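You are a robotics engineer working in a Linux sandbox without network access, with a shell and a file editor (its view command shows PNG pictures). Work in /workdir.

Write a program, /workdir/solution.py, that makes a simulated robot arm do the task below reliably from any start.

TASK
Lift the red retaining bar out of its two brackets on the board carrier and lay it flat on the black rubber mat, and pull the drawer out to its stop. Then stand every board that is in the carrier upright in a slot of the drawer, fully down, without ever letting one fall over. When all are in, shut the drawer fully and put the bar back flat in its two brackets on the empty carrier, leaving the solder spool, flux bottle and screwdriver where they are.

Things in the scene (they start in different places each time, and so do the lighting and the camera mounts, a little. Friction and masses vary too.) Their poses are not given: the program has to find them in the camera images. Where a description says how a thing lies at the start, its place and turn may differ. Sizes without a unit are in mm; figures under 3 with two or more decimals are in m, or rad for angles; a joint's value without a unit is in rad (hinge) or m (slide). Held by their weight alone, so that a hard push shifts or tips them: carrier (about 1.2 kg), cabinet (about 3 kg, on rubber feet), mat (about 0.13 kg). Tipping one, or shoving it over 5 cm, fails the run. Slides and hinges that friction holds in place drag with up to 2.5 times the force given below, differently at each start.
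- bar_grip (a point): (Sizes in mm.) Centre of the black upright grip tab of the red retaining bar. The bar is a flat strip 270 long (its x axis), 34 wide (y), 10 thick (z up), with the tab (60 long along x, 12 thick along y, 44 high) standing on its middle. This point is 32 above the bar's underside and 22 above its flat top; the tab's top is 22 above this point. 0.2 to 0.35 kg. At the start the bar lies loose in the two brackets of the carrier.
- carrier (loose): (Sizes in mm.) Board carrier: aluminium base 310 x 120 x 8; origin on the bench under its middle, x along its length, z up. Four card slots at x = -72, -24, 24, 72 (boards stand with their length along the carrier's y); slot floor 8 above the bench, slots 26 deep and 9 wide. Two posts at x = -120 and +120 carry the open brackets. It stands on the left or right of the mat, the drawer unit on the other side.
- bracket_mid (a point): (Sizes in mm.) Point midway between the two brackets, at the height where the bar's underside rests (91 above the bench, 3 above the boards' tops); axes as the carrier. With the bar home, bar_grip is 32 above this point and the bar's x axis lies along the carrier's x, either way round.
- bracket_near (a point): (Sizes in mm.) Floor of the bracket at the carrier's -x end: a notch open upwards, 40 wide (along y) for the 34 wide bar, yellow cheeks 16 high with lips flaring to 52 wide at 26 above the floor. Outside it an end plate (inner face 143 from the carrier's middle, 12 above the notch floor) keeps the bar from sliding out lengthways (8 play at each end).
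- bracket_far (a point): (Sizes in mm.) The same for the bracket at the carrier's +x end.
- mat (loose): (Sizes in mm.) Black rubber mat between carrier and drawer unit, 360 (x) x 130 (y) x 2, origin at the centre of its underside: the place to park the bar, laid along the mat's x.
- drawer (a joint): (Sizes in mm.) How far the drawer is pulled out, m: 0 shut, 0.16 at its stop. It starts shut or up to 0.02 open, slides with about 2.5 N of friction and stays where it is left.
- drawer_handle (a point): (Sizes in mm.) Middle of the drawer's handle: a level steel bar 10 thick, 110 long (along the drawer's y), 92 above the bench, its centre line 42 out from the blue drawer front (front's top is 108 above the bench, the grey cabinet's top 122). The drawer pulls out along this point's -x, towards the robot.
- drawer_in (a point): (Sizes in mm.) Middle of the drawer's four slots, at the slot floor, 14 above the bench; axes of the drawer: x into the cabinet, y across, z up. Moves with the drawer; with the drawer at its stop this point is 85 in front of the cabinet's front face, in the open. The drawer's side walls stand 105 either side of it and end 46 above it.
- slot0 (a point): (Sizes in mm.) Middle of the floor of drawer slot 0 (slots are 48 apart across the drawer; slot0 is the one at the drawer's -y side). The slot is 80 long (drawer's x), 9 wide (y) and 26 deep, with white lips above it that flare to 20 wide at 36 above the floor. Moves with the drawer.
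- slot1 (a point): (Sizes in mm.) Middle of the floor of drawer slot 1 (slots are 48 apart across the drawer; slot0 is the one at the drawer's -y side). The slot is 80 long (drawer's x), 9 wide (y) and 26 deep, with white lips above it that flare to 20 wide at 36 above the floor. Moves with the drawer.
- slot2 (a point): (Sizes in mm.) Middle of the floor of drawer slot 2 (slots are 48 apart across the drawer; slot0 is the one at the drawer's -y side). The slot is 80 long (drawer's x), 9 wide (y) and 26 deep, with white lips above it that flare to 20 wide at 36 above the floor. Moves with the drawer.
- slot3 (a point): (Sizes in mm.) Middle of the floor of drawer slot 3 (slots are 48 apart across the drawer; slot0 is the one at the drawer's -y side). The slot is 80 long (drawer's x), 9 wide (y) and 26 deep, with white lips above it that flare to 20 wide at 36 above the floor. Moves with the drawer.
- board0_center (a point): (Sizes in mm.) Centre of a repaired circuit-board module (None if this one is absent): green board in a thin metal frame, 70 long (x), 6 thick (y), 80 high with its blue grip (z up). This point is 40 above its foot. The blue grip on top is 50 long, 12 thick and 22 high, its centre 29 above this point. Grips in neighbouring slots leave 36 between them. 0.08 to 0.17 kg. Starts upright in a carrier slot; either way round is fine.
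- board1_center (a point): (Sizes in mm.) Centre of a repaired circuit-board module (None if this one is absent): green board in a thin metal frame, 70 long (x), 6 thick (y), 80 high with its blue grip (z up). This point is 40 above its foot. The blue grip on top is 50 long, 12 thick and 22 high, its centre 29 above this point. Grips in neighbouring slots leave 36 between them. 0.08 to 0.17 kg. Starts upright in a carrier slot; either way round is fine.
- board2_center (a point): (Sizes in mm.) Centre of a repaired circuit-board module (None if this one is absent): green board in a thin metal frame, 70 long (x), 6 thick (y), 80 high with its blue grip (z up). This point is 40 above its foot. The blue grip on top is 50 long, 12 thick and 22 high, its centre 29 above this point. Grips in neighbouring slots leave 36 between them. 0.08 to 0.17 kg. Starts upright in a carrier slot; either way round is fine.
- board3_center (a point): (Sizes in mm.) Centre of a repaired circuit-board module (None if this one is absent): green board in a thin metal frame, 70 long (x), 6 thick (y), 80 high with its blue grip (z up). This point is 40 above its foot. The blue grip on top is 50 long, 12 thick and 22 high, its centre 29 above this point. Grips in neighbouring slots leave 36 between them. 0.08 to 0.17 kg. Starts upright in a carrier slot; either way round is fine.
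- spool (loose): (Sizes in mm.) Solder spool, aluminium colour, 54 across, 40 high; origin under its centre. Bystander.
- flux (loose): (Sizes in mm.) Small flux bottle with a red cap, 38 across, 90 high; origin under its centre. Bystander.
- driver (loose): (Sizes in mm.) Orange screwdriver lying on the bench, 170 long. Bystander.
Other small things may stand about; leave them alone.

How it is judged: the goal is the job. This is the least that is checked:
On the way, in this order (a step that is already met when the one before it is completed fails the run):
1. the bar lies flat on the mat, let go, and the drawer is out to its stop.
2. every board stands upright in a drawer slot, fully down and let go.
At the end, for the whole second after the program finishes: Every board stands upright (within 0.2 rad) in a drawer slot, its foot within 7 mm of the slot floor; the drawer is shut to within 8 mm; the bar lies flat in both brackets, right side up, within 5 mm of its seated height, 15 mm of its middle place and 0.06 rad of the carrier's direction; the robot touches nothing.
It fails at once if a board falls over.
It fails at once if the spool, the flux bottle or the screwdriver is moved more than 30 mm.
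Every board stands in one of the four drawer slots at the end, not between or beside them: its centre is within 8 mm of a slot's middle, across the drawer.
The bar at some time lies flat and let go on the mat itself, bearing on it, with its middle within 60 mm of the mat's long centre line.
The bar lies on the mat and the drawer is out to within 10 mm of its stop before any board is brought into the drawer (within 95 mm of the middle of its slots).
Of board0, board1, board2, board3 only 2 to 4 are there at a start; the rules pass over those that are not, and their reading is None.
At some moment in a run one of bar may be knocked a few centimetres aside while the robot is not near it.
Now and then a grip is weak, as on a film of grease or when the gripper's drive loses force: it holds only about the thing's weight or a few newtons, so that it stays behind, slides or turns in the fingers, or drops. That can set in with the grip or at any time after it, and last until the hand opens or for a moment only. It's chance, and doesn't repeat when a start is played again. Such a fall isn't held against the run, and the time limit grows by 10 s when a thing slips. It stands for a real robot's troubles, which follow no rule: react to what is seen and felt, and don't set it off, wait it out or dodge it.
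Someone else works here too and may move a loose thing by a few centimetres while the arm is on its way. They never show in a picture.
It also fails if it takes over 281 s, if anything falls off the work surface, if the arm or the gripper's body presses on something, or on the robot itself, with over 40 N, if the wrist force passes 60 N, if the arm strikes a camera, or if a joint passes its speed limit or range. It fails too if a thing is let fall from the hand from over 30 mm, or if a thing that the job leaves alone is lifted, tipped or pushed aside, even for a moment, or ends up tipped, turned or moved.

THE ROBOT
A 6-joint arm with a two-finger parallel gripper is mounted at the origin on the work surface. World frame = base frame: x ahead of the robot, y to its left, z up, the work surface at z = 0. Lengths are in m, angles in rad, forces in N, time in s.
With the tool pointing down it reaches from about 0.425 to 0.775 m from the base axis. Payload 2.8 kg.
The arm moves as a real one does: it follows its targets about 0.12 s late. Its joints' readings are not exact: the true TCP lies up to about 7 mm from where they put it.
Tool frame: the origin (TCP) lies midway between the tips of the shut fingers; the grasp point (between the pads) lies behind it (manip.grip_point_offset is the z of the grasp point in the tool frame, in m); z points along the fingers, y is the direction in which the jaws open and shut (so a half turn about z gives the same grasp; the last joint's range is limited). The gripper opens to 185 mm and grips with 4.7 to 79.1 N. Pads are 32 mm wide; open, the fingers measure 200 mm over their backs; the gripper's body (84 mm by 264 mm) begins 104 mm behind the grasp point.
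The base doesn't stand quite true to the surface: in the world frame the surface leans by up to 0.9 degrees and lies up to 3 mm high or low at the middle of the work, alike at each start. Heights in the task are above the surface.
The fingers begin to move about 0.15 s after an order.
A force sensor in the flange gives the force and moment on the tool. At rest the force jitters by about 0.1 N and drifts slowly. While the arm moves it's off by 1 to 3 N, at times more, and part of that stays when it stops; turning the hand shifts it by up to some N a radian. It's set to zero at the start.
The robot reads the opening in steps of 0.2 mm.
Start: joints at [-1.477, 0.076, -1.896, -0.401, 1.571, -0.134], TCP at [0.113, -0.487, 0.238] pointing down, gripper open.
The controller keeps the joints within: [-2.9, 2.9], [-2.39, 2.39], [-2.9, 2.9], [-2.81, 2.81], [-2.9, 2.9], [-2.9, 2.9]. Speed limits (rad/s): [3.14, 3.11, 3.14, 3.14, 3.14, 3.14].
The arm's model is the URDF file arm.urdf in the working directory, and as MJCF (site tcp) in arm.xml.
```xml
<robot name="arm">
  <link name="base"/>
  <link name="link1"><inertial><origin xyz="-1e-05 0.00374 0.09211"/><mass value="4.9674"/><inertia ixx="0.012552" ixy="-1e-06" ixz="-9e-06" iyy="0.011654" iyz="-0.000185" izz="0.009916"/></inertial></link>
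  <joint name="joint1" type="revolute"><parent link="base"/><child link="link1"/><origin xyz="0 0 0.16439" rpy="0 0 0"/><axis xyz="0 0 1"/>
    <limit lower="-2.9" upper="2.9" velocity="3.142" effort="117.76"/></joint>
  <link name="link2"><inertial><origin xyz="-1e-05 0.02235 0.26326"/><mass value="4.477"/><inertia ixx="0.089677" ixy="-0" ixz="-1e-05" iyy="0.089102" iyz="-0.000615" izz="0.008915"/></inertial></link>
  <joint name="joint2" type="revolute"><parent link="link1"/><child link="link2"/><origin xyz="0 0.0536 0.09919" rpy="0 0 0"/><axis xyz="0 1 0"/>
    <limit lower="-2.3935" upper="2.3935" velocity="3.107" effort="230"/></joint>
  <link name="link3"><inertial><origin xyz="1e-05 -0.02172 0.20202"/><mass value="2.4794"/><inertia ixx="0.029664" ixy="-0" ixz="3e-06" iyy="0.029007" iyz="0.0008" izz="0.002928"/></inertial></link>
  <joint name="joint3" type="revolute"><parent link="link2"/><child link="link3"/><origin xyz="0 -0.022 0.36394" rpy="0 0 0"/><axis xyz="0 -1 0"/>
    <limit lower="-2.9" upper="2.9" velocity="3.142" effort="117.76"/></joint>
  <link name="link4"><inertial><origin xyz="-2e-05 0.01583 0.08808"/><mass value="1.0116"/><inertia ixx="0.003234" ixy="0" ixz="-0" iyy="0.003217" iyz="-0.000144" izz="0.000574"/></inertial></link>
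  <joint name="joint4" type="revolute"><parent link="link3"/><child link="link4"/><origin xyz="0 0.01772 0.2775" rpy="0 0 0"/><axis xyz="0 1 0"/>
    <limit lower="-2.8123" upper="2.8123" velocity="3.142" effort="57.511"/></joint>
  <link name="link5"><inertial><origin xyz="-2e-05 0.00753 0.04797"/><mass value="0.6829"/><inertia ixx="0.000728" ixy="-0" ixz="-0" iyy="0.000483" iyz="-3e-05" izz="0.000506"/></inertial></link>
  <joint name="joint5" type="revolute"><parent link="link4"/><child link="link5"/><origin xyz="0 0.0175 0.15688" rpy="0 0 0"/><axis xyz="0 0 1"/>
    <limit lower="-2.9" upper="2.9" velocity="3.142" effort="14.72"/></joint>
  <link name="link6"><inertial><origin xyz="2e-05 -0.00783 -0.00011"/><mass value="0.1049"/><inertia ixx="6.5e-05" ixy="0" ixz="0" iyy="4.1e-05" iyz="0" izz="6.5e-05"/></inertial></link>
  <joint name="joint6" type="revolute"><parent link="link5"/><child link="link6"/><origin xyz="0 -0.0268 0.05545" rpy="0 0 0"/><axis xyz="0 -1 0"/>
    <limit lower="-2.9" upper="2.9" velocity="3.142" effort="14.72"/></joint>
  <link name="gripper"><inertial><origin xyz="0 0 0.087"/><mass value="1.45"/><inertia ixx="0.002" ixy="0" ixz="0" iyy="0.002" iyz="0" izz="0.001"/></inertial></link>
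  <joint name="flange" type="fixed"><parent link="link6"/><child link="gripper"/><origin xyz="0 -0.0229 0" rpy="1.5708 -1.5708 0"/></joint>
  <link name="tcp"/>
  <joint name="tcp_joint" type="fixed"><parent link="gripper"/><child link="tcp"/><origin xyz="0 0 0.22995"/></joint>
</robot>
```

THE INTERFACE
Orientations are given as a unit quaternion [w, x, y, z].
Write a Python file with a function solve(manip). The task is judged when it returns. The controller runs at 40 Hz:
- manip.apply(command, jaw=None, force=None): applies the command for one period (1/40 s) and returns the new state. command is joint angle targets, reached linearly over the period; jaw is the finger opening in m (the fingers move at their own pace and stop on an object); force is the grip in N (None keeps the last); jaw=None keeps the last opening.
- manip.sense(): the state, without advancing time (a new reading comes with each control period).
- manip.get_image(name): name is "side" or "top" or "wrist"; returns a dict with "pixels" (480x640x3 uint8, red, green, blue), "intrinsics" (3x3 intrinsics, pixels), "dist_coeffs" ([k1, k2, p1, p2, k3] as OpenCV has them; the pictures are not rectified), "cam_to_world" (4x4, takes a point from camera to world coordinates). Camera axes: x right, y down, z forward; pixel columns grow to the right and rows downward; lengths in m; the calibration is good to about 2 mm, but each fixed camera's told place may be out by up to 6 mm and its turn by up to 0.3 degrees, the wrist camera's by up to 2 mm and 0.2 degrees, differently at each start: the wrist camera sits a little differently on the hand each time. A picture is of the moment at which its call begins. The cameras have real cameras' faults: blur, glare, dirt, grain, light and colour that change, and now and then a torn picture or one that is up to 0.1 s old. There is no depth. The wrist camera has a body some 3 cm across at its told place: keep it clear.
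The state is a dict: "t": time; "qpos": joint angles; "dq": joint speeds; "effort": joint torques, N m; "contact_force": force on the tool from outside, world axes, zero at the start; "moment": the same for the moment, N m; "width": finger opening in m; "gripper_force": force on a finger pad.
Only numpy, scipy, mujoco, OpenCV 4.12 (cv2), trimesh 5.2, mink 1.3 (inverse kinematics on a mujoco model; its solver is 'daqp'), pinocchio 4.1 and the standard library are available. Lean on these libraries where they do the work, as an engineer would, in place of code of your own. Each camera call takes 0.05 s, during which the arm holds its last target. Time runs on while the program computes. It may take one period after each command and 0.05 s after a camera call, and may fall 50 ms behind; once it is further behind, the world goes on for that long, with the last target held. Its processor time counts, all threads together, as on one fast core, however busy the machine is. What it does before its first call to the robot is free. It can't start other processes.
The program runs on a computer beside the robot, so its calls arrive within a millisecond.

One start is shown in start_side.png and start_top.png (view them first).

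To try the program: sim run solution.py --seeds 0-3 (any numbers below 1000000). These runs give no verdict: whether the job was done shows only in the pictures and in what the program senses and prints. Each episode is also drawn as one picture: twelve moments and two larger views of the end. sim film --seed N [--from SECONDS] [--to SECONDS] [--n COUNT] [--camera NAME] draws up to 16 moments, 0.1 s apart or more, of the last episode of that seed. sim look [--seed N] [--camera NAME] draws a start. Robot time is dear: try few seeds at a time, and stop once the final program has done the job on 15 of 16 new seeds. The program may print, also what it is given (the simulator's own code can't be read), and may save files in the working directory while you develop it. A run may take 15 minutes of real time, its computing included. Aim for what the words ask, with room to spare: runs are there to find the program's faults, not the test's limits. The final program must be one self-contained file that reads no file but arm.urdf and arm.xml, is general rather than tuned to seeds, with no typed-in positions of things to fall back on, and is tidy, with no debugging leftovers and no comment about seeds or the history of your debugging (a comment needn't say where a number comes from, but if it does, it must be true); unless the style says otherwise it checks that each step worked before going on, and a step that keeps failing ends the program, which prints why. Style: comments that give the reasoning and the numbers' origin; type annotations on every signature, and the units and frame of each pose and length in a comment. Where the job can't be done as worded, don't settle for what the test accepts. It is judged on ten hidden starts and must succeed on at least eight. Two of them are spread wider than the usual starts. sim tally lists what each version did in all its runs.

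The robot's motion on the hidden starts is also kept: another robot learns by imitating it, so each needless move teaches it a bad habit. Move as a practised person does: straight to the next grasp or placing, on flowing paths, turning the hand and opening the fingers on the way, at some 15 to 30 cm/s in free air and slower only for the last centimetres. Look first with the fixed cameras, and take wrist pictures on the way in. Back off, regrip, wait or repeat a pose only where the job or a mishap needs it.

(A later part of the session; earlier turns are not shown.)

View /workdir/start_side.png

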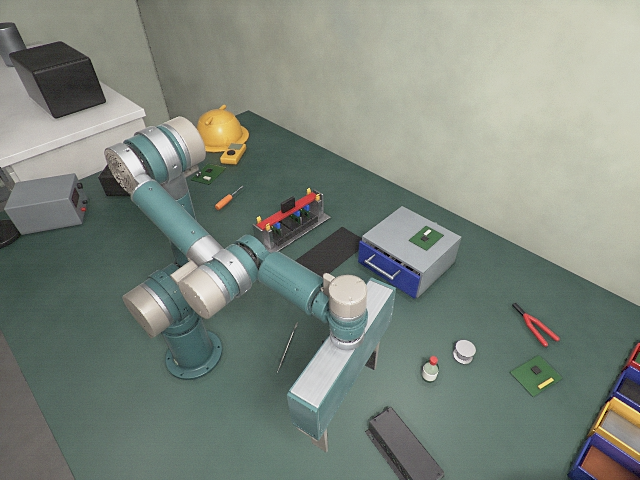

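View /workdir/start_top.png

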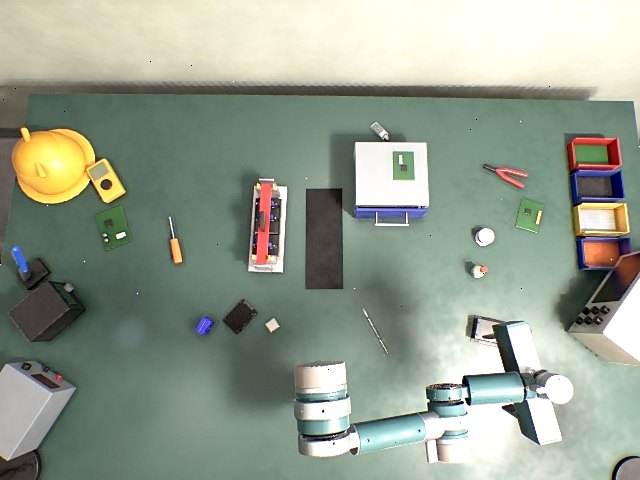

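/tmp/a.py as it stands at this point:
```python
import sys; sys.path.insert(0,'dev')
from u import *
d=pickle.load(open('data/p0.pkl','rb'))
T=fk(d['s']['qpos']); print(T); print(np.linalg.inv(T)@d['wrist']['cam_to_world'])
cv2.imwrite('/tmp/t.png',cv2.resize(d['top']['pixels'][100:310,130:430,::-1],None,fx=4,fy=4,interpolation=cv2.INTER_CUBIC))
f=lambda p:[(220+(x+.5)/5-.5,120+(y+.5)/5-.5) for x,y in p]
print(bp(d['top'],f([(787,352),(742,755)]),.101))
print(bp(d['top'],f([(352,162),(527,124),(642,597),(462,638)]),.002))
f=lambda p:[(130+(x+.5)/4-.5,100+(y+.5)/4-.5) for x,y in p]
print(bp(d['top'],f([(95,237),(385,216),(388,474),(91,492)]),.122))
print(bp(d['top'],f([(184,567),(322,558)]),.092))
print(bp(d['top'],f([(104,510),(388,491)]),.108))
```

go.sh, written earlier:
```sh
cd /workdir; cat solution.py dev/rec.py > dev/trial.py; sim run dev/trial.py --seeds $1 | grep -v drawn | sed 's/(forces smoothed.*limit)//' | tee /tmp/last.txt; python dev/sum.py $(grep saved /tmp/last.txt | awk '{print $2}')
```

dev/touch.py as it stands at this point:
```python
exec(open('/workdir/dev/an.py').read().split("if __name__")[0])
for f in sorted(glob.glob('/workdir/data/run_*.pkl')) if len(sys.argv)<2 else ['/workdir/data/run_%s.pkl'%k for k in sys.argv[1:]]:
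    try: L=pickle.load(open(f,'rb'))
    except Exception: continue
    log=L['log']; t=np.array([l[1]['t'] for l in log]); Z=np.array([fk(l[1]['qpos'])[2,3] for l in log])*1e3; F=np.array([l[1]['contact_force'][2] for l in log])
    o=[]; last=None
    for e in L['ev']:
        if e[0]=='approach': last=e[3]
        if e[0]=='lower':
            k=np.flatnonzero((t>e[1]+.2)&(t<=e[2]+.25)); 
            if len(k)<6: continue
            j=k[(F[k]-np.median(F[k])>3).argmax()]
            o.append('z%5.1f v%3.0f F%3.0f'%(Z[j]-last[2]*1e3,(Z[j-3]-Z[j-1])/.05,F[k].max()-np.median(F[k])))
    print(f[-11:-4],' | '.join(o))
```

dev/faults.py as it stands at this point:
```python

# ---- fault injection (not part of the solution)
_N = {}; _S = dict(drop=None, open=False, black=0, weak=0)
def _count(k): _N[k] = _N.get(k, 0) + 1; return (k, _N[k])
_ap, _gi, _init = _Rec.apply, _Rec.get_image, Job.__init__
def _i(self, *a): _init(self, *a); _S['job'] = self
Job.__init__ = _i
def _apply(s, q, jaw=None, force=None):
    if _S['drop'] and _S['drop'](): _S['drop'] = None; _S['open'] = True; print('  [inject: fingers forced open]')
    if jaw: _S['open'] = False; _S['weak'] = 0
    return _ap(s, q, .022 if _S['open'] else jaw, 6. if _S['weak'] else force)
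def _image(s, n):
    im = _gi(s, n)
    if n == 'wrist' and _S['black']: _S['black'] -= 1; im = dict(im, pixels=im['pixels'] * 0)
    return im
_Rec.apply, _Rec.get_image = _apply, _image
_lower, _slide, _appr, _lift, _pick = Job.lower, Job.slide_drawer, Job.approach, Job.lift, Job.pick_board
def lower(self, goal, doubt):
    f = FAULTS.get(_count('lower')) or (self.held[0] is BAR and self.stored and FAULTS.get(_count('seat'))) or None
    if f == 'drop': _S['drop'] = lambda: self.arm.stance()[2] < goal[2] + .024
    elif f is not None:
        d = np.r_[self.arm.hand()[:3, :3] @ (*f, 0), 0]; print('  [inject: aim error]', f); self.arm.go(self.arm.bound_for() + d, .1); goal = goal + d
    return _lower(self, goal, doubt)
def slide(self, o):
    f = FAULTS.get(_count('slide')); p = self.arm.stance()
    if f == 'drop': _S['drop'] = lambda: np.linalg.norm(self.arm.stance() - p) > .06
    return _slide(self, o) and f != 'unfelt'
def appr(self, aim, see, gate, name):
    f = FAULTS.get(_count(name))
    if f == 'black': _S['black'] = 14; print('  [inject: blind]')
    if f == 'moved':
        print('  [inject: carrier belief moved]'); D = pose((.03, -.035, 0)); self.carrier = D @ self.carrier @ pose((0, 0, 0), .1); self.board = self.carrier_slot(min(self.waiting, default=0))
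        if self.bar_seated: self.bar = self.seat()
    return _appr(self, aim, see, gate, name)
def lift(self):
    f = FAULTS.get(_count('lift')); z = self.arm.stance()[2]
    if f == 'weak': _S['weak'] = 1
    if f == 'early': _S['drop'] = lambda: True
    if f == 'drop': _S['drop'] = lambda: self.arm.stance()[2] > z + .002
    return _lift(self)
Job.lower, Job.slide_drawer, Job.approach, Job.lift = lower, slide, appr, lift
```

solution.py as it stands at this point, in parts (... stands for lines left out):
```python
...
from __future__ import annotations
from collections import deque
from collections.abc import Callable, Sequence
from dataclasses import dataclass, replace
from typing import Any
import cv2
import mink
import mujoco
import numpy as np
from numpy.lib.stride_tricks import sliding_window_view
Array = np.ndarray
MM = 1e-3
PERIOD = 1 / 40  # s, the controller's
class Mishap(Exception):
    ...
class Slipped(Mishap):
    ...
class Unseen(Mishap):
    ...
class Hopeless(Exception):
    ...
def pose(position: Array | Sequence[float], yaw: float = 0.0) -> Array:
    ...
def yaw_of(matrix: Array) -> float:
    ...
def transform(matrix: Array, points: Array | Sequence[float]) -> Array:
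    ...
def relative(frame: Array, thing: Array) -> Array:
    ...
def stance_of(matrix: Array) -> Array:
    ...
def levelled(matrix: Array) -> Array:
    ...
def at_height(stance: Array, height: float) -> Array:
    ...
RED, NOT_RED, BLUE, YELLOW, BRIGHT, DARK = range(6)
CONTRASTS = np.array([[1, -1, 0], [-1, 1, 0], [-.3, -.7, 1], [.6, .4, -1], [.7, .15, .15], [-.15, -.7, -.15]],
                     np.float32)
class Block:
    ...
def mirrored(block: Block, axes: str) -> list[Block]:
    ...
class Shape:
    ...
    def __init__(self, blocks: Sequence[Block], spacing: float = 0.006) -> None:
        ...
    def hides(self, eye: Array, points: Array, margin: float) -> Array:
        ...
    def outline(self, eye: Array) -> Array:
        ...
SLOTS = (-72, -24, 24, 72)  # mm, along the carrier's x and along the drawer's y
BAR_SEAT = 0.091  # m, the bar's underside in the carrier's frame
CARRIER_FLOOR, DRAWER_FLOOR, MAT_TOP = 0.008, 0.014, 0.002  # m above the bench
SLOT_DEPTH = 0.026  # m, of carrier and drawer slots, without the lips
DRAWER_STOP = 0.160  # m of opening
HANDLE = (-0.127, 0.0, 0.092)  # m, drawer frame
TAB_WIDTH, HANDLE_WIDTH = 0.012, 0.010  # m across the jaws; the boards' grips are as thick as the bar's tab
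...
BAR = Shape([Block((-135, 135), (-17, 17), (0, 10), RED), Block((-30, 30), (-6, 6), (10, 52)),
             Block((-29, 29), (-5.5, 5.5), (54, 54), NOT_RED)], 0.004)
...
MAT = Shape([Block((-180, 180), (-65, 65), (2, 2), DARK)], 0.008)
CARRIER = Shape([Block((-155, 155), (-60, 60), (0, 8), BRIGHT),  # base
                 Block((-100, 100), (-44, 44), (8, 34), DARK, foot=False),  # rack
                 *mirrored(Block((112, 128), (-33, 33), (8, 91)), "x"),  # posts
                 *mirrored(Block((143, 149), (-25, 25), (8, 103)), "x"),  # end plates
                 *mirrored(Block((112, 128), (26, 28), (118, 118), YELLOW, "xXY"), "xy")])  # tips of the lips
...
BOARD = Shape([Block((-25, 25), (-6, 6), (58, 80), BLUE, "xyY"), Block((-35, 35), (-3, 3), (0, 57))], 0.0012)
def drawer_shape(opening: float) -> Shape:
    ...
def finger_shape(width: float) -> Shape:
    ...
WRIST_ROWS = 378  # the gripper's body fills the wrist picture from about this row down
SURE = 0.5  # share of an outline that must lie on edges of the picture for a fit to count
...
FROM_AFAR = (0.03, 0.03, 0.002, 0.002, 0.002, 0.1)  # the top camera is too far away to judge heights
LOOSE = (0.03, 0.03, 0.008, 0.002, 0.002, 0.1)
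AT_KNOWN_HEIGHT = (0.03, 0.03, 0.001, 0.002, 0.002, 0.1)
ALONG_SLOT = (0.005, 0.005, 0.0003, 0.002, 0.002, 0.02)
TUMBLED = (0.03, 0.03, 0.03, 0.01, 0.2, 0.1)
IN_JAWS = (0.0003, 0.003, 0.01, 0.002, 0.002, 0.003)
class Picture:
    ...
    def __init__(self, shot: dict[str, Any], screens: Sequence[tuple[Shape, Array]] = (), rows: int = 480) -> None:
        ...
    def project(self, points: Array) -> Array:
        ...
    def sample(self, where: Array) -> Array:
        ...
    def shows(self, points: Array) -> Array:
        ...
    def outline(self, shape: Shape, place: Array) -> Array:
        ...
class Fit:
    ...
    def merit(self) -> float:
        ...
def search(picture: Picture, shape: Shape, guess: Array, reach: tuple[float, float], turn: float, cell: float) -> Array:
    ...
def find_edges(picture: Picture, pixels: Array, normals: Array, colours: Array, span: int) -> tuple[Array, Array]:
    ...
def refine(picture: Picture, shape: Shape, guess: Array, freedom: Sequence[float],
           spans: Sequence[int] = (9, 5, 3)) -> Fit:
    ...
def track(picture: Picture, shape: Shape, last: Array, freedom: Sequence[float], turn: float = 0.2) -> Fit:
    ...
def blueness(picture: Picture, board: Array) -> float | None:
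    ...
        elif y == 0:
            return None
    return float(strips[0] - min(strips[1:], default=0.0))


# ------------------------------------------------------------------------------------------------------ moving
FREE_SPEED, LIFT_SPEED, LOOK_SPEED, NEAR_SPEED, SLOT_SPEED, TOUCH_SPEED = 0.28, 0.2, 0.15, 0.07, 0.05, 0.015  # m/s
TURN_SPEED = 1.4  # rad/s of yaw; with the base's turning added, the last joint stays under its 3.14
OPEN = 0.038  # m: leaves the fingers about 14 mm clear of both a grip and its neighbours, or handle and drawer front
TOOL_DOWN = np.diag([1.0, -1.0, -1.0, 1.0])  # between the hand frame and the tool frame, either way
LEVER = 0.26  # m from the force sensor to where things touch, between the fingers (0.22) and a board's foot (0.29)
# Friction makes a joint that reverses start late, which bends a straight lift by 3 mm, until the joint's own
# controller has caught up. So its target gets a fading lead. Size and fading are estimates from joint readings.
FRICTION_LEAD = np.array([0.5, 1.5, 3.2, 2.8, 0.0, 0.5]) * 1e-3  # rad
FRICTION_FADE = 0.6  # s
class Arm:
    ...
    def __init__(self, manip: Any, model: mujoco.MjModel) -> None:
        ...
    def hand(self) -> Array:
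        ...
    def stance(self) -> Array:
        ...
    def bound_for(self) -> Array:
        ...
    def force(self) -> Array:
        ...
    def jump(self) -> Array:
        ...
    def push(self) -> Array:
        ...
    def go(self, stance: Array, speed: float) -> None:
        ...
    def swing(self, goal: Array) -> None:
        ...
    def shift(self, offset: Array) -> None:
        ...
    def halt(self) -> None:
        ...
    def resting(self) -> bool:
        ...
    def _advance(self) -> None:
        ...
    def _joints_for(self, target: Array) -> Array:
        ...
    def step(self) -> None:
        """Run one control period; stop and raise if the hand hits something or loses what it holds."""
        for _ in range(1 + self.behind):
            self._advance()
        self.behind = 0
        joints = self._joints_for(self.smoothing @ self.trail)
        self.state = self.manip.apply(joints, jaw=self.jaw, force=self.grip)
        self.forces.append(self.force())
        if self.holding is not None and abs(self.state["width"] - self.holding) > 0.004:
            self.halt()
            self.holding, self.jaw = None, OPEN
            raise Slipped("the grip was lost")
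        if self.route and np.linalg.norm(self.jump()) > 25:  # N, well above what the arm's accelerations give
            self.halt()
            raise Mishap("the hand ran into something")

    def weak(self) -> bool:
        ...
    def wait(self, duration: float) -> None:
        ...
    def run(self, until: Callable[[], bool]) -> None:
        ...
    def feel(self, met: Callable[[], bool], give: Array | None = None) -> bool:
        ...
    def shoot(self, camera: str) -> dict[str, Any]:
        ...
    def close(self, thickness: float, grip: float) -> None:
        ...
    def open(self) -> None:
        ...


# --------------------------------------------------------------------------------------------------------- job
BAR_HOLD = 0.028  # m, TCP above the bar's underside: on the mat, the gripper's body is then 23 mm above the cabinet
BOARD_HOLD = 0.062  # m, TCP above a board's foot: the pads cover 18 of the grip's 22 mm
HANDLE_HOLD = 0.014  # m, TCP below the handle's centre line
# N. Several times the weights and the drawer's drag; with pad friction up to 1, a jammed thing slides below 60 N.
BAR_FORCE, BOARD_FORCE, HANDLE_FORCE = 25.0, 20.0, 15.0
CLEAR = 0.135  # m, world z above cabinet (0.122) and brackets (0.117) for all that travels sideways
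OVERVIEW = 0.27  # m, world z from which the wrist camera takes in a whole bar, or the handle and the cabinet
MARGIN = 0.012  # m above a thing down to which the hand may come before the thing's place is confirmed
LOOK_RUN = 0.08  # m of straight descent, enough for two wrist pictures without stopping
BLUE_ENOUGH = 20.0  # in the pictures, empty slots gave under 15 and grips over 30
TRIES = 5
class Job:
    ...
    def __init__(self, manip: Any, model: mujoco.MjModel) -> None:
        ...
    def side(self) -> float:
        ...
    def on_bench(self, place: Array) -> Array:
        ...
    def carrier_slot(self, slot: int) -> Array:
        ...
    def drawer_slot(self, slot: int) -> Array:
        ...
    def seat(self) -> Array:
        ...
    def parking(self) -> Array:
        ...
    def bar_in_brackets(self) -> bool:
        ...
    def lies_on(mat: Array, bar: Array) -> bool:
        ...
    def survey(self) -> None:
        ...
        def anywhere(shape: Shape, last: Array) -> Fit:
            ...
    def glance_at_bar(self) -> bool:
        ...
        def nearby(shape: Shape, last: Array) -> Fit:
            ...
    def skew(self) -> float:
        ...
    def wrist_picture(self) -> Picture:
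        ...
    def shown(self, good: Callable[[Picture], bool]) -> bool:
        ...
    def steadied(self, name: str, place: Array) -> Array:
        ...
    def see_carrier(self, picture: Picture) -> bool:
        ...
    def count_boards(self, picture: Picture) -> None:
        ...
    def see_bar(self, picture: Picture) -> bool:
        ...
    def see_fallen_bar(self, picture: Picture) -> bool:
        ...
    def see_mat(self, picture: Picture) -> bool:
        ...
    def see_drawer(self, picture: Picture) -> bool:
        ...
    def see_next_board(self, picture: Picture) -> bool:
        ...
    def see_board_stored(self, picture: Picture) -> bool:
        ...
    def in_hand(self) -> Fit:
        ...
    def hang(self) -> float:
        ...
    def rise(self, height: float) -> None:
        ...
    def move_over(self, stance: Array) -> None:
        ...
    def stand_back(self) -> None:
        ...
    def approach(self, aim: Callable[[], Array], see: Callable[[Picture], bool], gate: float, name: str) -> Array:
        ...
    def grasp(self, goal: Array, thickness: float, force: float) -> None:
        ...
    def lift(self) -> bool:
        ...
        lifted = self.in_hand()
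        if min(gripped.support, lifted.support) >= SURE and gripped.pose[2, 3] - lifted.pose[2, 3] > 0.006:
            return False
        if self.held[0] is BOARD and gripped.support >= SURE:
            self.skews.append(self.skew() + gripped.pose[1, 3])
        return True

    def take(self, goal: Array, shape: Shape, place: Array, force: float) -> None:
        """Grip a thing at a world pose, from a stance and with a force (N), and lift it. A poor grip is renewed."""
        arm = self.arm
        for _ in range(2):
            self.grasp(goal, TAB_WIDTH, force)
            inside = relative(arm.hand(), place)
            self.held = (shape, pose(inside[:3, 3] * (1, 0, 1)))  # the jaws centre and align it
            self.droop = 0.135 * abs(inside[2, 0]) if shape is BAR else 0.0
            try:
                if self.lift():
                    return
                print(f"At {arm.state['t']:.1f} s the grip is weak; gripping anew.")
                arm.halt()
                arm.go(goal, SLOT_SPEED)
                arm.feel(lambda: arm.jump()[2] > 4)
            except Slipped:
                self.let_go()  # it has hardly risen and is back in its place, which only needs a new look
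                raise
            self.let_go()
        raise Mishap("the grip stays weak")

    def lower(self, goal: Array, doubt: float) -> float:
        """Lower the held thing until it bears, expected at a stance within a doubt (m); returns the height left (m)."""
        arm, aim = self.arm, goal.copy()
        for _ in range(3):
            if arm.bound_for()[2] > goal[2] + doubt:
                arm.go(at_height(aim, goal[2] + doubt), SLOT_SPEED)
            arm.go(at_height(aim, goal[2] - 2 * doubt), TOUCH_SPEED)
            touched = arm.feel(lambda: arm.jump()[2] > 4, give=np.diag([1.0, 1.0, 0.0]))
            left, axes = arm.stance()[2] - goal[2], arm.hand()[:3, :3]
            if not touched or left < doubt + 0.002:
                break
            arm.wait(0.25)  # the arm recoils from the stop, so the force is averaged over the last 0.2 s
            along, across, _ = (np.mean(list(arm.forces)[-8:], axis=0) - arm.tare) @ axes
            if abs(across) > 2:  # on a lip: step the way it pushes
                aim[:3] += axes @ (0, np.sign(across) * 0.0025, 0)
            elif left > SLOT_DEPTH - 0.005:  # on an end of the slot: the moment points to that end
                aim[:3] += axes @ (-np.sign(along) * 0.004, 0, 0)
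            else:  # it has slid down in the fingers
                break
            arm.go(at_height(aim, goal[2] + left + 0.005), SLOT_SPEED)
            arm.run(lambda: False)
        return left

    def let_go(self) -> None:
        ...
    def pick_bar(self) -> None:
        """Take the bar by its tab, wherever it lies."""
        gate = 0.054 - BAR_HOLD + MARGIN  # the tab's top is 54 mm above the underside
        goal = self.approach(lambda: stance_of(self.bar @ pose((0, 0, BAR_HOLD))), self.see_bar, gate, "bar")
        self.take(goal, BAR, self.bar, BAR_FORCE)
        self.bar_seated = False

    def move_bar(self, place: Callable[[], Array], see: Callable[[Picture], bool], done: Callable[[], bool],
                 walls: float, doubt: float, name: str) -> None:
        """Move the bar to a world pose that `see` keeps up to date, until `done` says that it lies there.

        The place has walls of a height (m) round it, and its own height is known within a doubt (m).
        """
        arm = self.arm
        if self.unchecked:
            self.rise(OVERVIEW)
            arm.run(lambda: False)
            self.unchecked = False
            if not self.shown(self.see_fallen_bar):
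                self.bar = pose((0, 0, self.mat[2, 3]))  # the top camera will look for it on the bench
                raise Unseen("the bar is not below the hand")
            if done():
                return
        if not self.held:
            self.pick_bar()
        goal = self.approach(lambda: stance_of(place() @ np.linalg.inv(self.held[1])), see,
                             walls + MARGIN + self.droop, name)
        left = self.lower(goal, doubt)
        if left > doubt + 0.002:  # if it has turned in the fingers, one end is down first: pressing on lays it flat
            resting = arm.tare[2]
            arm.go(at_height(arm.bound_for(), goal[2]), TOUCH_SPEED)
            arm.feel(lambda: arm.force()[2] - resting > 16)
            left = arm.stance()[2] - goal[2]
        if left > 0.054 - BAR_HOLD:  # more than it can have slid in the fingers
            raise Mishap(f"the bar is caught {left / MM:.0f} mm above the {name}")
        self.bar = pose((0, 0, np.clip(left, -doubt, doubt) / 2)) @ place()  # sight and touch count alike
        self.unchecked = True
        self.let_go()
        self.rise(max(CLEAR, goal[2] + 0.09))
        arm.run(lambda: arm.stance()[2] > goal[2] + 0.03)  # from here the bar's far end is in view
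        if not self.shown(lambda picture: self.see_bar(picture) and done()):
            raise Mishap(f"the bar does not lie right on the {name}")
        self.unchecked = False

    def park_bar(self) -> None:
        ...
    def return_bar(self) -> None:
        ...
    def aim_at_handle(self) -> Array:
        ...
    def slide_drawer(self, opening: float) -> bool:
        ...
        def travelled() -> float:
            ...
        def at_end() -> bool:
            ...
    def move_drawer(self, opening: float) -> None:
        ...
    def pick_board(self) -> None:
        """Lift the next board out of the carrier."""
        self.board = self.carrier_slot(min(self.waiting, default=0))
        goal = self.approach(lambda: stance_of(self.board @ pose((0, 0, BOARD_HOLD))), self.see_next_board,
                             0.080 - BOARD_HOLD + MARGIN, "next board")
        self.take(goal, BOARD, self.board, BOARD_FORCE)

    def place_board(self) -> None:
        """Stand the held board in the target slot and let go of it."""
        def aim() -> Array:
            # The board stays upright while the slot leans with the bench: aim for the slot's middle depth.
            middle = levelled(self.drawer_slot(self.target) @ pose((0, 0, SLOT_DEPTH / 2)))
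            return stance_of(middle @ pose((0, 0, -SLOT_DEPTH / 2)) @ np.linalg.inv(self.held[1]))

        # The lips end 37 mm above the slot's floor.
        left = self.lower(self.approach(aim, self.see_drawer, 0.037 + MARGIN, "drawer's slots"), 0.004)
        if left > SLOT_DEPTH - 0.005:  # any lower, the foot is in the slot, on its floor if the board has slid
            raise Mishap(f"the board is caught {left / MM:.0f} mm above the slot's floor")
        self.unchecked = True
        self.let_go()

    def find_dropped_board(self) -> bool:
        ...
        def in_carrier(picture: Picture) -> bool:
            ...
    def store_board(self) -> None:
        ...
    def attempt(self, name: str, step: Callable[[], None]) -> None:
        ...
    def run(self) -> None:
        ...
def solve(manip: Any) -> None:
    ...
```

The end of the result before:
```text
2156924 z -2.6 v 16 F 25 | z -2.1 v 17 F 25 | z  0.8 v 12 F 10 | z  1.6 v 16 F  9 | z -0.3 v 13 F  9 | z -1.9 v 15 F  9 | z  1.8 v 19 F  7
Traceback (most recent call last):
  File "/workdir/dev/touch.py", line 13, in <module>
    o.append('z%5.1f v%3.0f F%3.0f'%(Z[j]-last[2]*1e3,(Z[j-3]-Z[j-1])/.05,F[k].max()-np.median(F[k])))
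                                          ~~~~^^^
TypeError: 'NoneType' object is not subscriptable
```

```bash
cd /workdir && cat > dev/touch.py <<'E'
exec(open('/workdir/dev/an.py').read().split("if __name__")[0])
for f in sorted(glob.glob('/workdir/data/run_*.pkl')) if len(sys.argv)<2 else ['/workdir/data/run_%s.pkl'%k for k in sys.argv[1:]]:
    try: L=pickle.load(open(f,'rb'))
    except Exception: continue
    log=L['log']; t=np.array([l[1]['t'] for l in log]); P=np.array([fk(l[1]['qpos'])[:3,3] for l in log])*1e3; Z=P[:,2]; F=np.array([l[1]['contact_force'][2] for l in log])
    o=[]; last=None; m=''
    for e in L['ev']:
        if e[0]=='approach': last=e[3]
        if e[0]=='lower' and last is not None:
            k=np.flatnonzero((t>e[1]+.2)&(t<=e[2]+.25)); 
            if len(k)<6: continue
            j=k[(F[k]-np.median(F[k])>3).argmax()]
            if not o:
                ims=[i for i,im in enumerate(L['ims']) if im['s']['t']<e[1] and im['cam']=='wrist']
                mz=[x['pose'][2,3]*1e3 for x in L['fits'] if x['name']=='MAT' and x['im'] in ims and x['support']>.7]; c=[x['pose'][:3,3]*1e3 for x in L['fits'] if x['name']=='CARRIER' and x['im'] in ims and x['support']>.6]
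                m='r%3.0f dy%5.0f matfit-carr %5.1f'%(np.hypot(*P[j,:2]),P[j,1]-c[-1][1],np.median(mz)-np.median([x[2] for x in c]))
            o.append('z%5.1f v%3.0f F%3.0f'%(Z[j]-last[2]*1e3,(Z[j-3]-Z[j-1])/.05,F[k].max()-np.median(F[k])))
    if o: print(f[-11:-4],m,' | '.join(o))
E
python dev/touch.py
```

```text
2156924 r513 dy -264 matfit-carr   1.5 z -2.6 v 16 F 25 | z -2.1 v 17 F 25 | z  0.8 v 12 F 10 | z  1.6 v 16 F  9 | z -0.3 v 13 F  9 | z -1.9 v 15 F  9 | z  1.8 v 19 F  7
2258530 r641 dy  339 matfit-carr   3.5 z  3.2 v 20 F 25 | z -1.8 v 15 F 12 | z -1.1 v 11 F 13 | z -1.0 v 14 F 13
2263110 r588 dy  442 matfit-carr   0.9 z 28.5 v 56 F 21 | z 25.5 v 52 F 21 | z -0.0 v 12 F  8 | z  1.3 v 14 F  5 | z  1.9 v 21 F  6
2287247 r640 dy  181 matfit-carr   1.1 z  1.8 v 21 F 21 | z -1.7 v 15 F  9 | z  0.6 v 12 F  7 | z  3.9 v 37 F 11 | z  1.1 v 14 F  6 | z  2.1 v 16 F  7
2292584 r427 dy -435 matfit-carr  -2.2 z -3.9 v 16 F 30 | z  2.1 v 22 F  9 | z  1.7 v 17 F  9 | z -0.0 v 11 F 12 | z -3.4 v 13 F  8 | z  4.4 v 39 F 12
2298027 r560 dy -186 matfit-carr   0.7 z -2.2 v 17 F 21 | z  0.8 v 12 F  9 | z  0.4 v 11 F  8 | z  1.4 v 14 F  7 | z -1.7 v 15 F 11
2328383 r478 dy -387 matfit-carr  -2.9 z -3.6 v 16 F 38 | z  0.1 v 12 F  9 | z  2.5 v 26 F  8 | z  2.1 v 20 F  9
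2384824 r604 dy -276 matfit-carr  -2.8 z -3.3 v 16 F 17 | z  0.6 v 12 F  8 | z  0.4 v 11 F  8 | z  1.3 v 14 F  6 | z -0.8 v 14 F  6 | z  1.7 v 16 F  7
2500485 r689 dy -158 matfit-carr  -3.8 z -2.6 v 14 F 14 | z 31.5 v 50 F  8 | z 25.5 v 54 F 18 | z  0.7 v 12 F  6 | z -0.3 v 13 F  6
2508469 r619 dy  306 matfit-carr   1.9 z  3.6 v 15 F 13 | z -2.4 v 14 F  9 | z -3.6 v 15 F  3 | z -0.2 v 12 F  8 | z  2.7 v 29 F  7 | z  0.0 v  7 F 12
2531794 r642 dy -240 matfit-carr  -4.8 z -3.2 v 16 F 16 | z  1.2 v 10 F  4 | z -0.5 v 13 F  9 | z  3.7 v 37 F 15
2556982 r664 dy  307 matfit-carr   4.6 z  2.6 v 20 F 17 | z -3.4 v 17 F  8 | z -0.5 v 13 F  9 | z  2.2 v 25 F  6 | z -1.9 v 16 F 10
2569072 r487 dy  311 matfit-carr   3.3 z  4.3 v 21 F 31 | z -1.5 v 15 F  9 | z  1.1 v 12 F  7 | z  0.7 v 12 F  9
```

```bash
cd /workdir && python - <<'E'
s=open('solution.py').read()
def rep(a,b,n=1):
    global s
    assert s.count(a)==n,(a,s.count(a)); s=s.replace(a,b)
rep('''TURN_SPEED = 1.4''','''BAR_TOUCH_SPEED = 0.007  # m/s: the bar cannot skid on the rubber mat, and meets it with up to 2 N per mm/s (measured)
TURN_SPEED = 1.4''')
rep('''        if self.route and np.linalg.norm(self.jump()) > 25:  # N, well above what the arm's accelerations give
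            self.halt()
            raise Mishap("the hand ran into something")
''','''        # 25 N is well above what the arm's accelerations give. A load that falls away is a jump too, but no crash.
        if self.route and min(np.linalg.norm(self.jump()), np.linalg.norm(self.force())) > 25:
            self.halt()
            self.wait(self.forces.maxlen * PERIOD)  # so that the next try does not start on this jump
            raise Mishap("the hand ran into something")
''')
rep('''    def lower(self, goal: Array, doubt: float) -> float:
        """Lower the held thing until it bears, expected at a stance within a doubt (m); returns the height left (m)."""
''','''    def lower(self, goal: Array, doubt: float, speed: float) -> float:
        """Lower the held thing until it bears; returns how far (m) the hand then is above the goal.

        It is expected to bear at that stance within a doubt (m), which is crossed at the given speed (m/s).
        """
''')
rep("arm.go(at_height(aim, goal[2] - 2 * doubt), TOUCH_SPEED)","arm.go(at_height(aim, goal[2] - 2 * doubt), speed)")
rep("left = self.lower(goal, doubt)","left = self.lower(goal, doubt, BAR_TOUCH_SPEED)")
rep("arm.go(at_height(arm.bound_for(), goal[2]), TOUCH_SPEED)","arm.go(at_height(arm.bound_for(), goal[2]), BAR_TOUCH_SPEED)")
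rep('''"drawer's slots"), 0.004)''','''"drawer's slots"), 0.004, TOUCH_SPEED)''')
rep("BAR_FORCE, BOARD_FORCE, HANDLE_FORCE = 25.0, 20.0, 15.0","TAB_FORCE, HANDLE_FORCE = 20.0, 15.0")
rep('''    def take(self, goal: Array, shape: Shape, place: Array, force: float) -> None:
        """Grip a thing at a world pose, from a stance and with a force (N), and lift it. A poor grip is renewed."""''',
'''    def take(self, goal: Array, shape: Shape, place: Array) -> None:
        """Grip the bar or a board, which is at a world pose, from a stance and lift it. A poor grip is renewed."""''')
rep("self.grasp(goal, TAB_WIDTH, force)","self.grasp(goal, TAB_WIDTH, TAB_FORCE)")
rep("self.take(goal, BAR, self.bar, BAR_FORCE)","self.take(goal, BAR, self.bar)")
rep("self.take(goal, BOARD, self.board, BOARD_FORCE)","self.take(goal, BOARD, self.board)")
open('solution.py','w').write(s)
f=open('dev/faults.py').read()
f=f.replace("def lower(self, goal, doubt):","def lower(self, goal, doubt, speed):").replace("_lower(self, goal, doubt)","_lower(self, goal, doubt, speed)")
open('dev/faults.py','w').write(f)
E
awk 'length>120{print FILENAME": "FNR}' solution.py; bash dev/go.sh 112,115; python dev/touch.py $(grep saved /tmp/last.txt | awk '{print $2}'); cat dev/dr.py
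```

```text
seed 112: ran (74.18 s, 0.08 s of it while the program computed)
  peaks : {'wrist_N': 22.52, 'joint_speed': 0.59}; upsets: ['bar knocked at 33.0 s']
  printed:
    At 47.2 s the grip is weak; gripping anew.
    The drawer's end was not felt; looking at the gap.
    Done: 4 boards stored, drawer shut, bar back in its brackets.
    saved 2231985
seed 115: ran (71.06 s, 0.06 s of it while the program computed)
  peaks : {'wrist_N': 22.33, 'joint_speed': 0.63}; upsets: ['bar knocked at 10.3 s']
  printed:
    The bar has been knocked off the mat.
    At 18.9 s, trying to park the bar again: the grip was lost.
    At 40.0 s the grip is weak; gripping anew.
    At 49.8 s the grip is weak; gripping anew.
    Done: 3 boards stored, drawer shut, bar back in its brackets.
    saved 2203756
2 run
2231985 L4.6 lat0.2 e3.8 fz25 | L-0.9 lat0.2 e2.2 fz10 | L-0.6 lat0.1 e2.0 fz10 | L0.5 lat0.2 e2.3 fz10 | L0.7 lat0.1 e2.0 fz8 | L0.4 lat0.2 e0.6 fz6 skew -0.5
    minsup {'BAR': 0.95, 'BOARD': 0.94, 'CARRIER': 0.7, 'DRAWER': 0.8, 'MAT': 0.93} blue 2.0 39.0 looks [2, 2, 2, 2, 2, 2, 2, 2, 2, 2, 2, 2, 2, 2]
2203756 L-1.8 lat0.2 e4.2 fz21 | L-3.6 lat0.1 e1.3 fz21 | L0.7 lat0.1 e2.3 fz10 | L1.0 lat0.1 e1.2 fz8 | L1.9 lat0.1 e2.1 fz7 | L0.8 lat0.1 e2.9 fz8 skew 0.3
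    minsup {'BAR': 0.88, 'BOARD': 0.84, 'CARRIER': 0.85, 'DRAWER': 0.64, 'MAT': 0.87} blue 7.0 69.0 looks [2, 2, 2, 2, 2, 2, 2, 2, 2, 3, 2, 2, 2, 2, 2]
2231985 r455 dy  325 matfit-carr   6.8 z  4.6 v 12 F 24 | z -0.9 v 14 F 10 | z -0.6 v 13 F 10 | z  0.5 v 12 F  9 | z  0.7 v 12 F  7 | z  0.4 v  5 F  5
2203756 r452 dy -220 matfit-carr  -1.0 z -1.8 v  7 F 21 | z -3.6 v  7 F 21 | z  0.8 v 12 F 10 | z  1.0 v 12 F  8 | z  1.9 v 19 F  7 | z  0.9 v  8 F  7
exec(open('/workdir/dev/an.py').read().split("if __name__")[0])
for key in sys.argv[1:]:
    L=load(key); log=L['log']; t=np.array([l[1]['t'] for l in log]); F=np.array([[-l[1]['moment'][1]/.26,l[1]['moment'][0]/.26,l[1]['contact_force'][2]] for l in log]); P=np.array([fk(l[1]['qpos'])[:3,3] for l in log])*1e3
    top=[f for f in L['fits'] if f['name']=='DRAWER'][0]; o='%s top %.1f '%(key,10+top['slide']*1e3)
    for n,t0,t1,r,op,stn,sk in L['ev']:
        if n=='grasp' and abs(log[np.searchsorted(t,t1)-1][1]['width']-.0096)<.001:
            e=next((e for e in L['ev'] if e[0]=='slide_drawer' and e[2]>t1),None)
            if e is None: continue
            k=(t>=t1)&(t<=e[2]+.1); d=P[k][-1,:2]-P[k][0,:2]; u=d/np.linalg.norm(d); f=-(F[k,:2]-F[np.searchsorted(t,t1)-25,:2])@u; s=(P[k,:2]-P[k][0,:2])@u
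            mid=(s>40)&(s<120)
            if mid.any(): o+='| travel %.1f (op %.1f) drag %.1f peak %.1f fz %.1f %s '%(s.max(),160-s.max(),np.median(f[mid]),f[s>.8*s.max()].max(),np.median(F[k,2][mid]),e[3])
    print(o)
```

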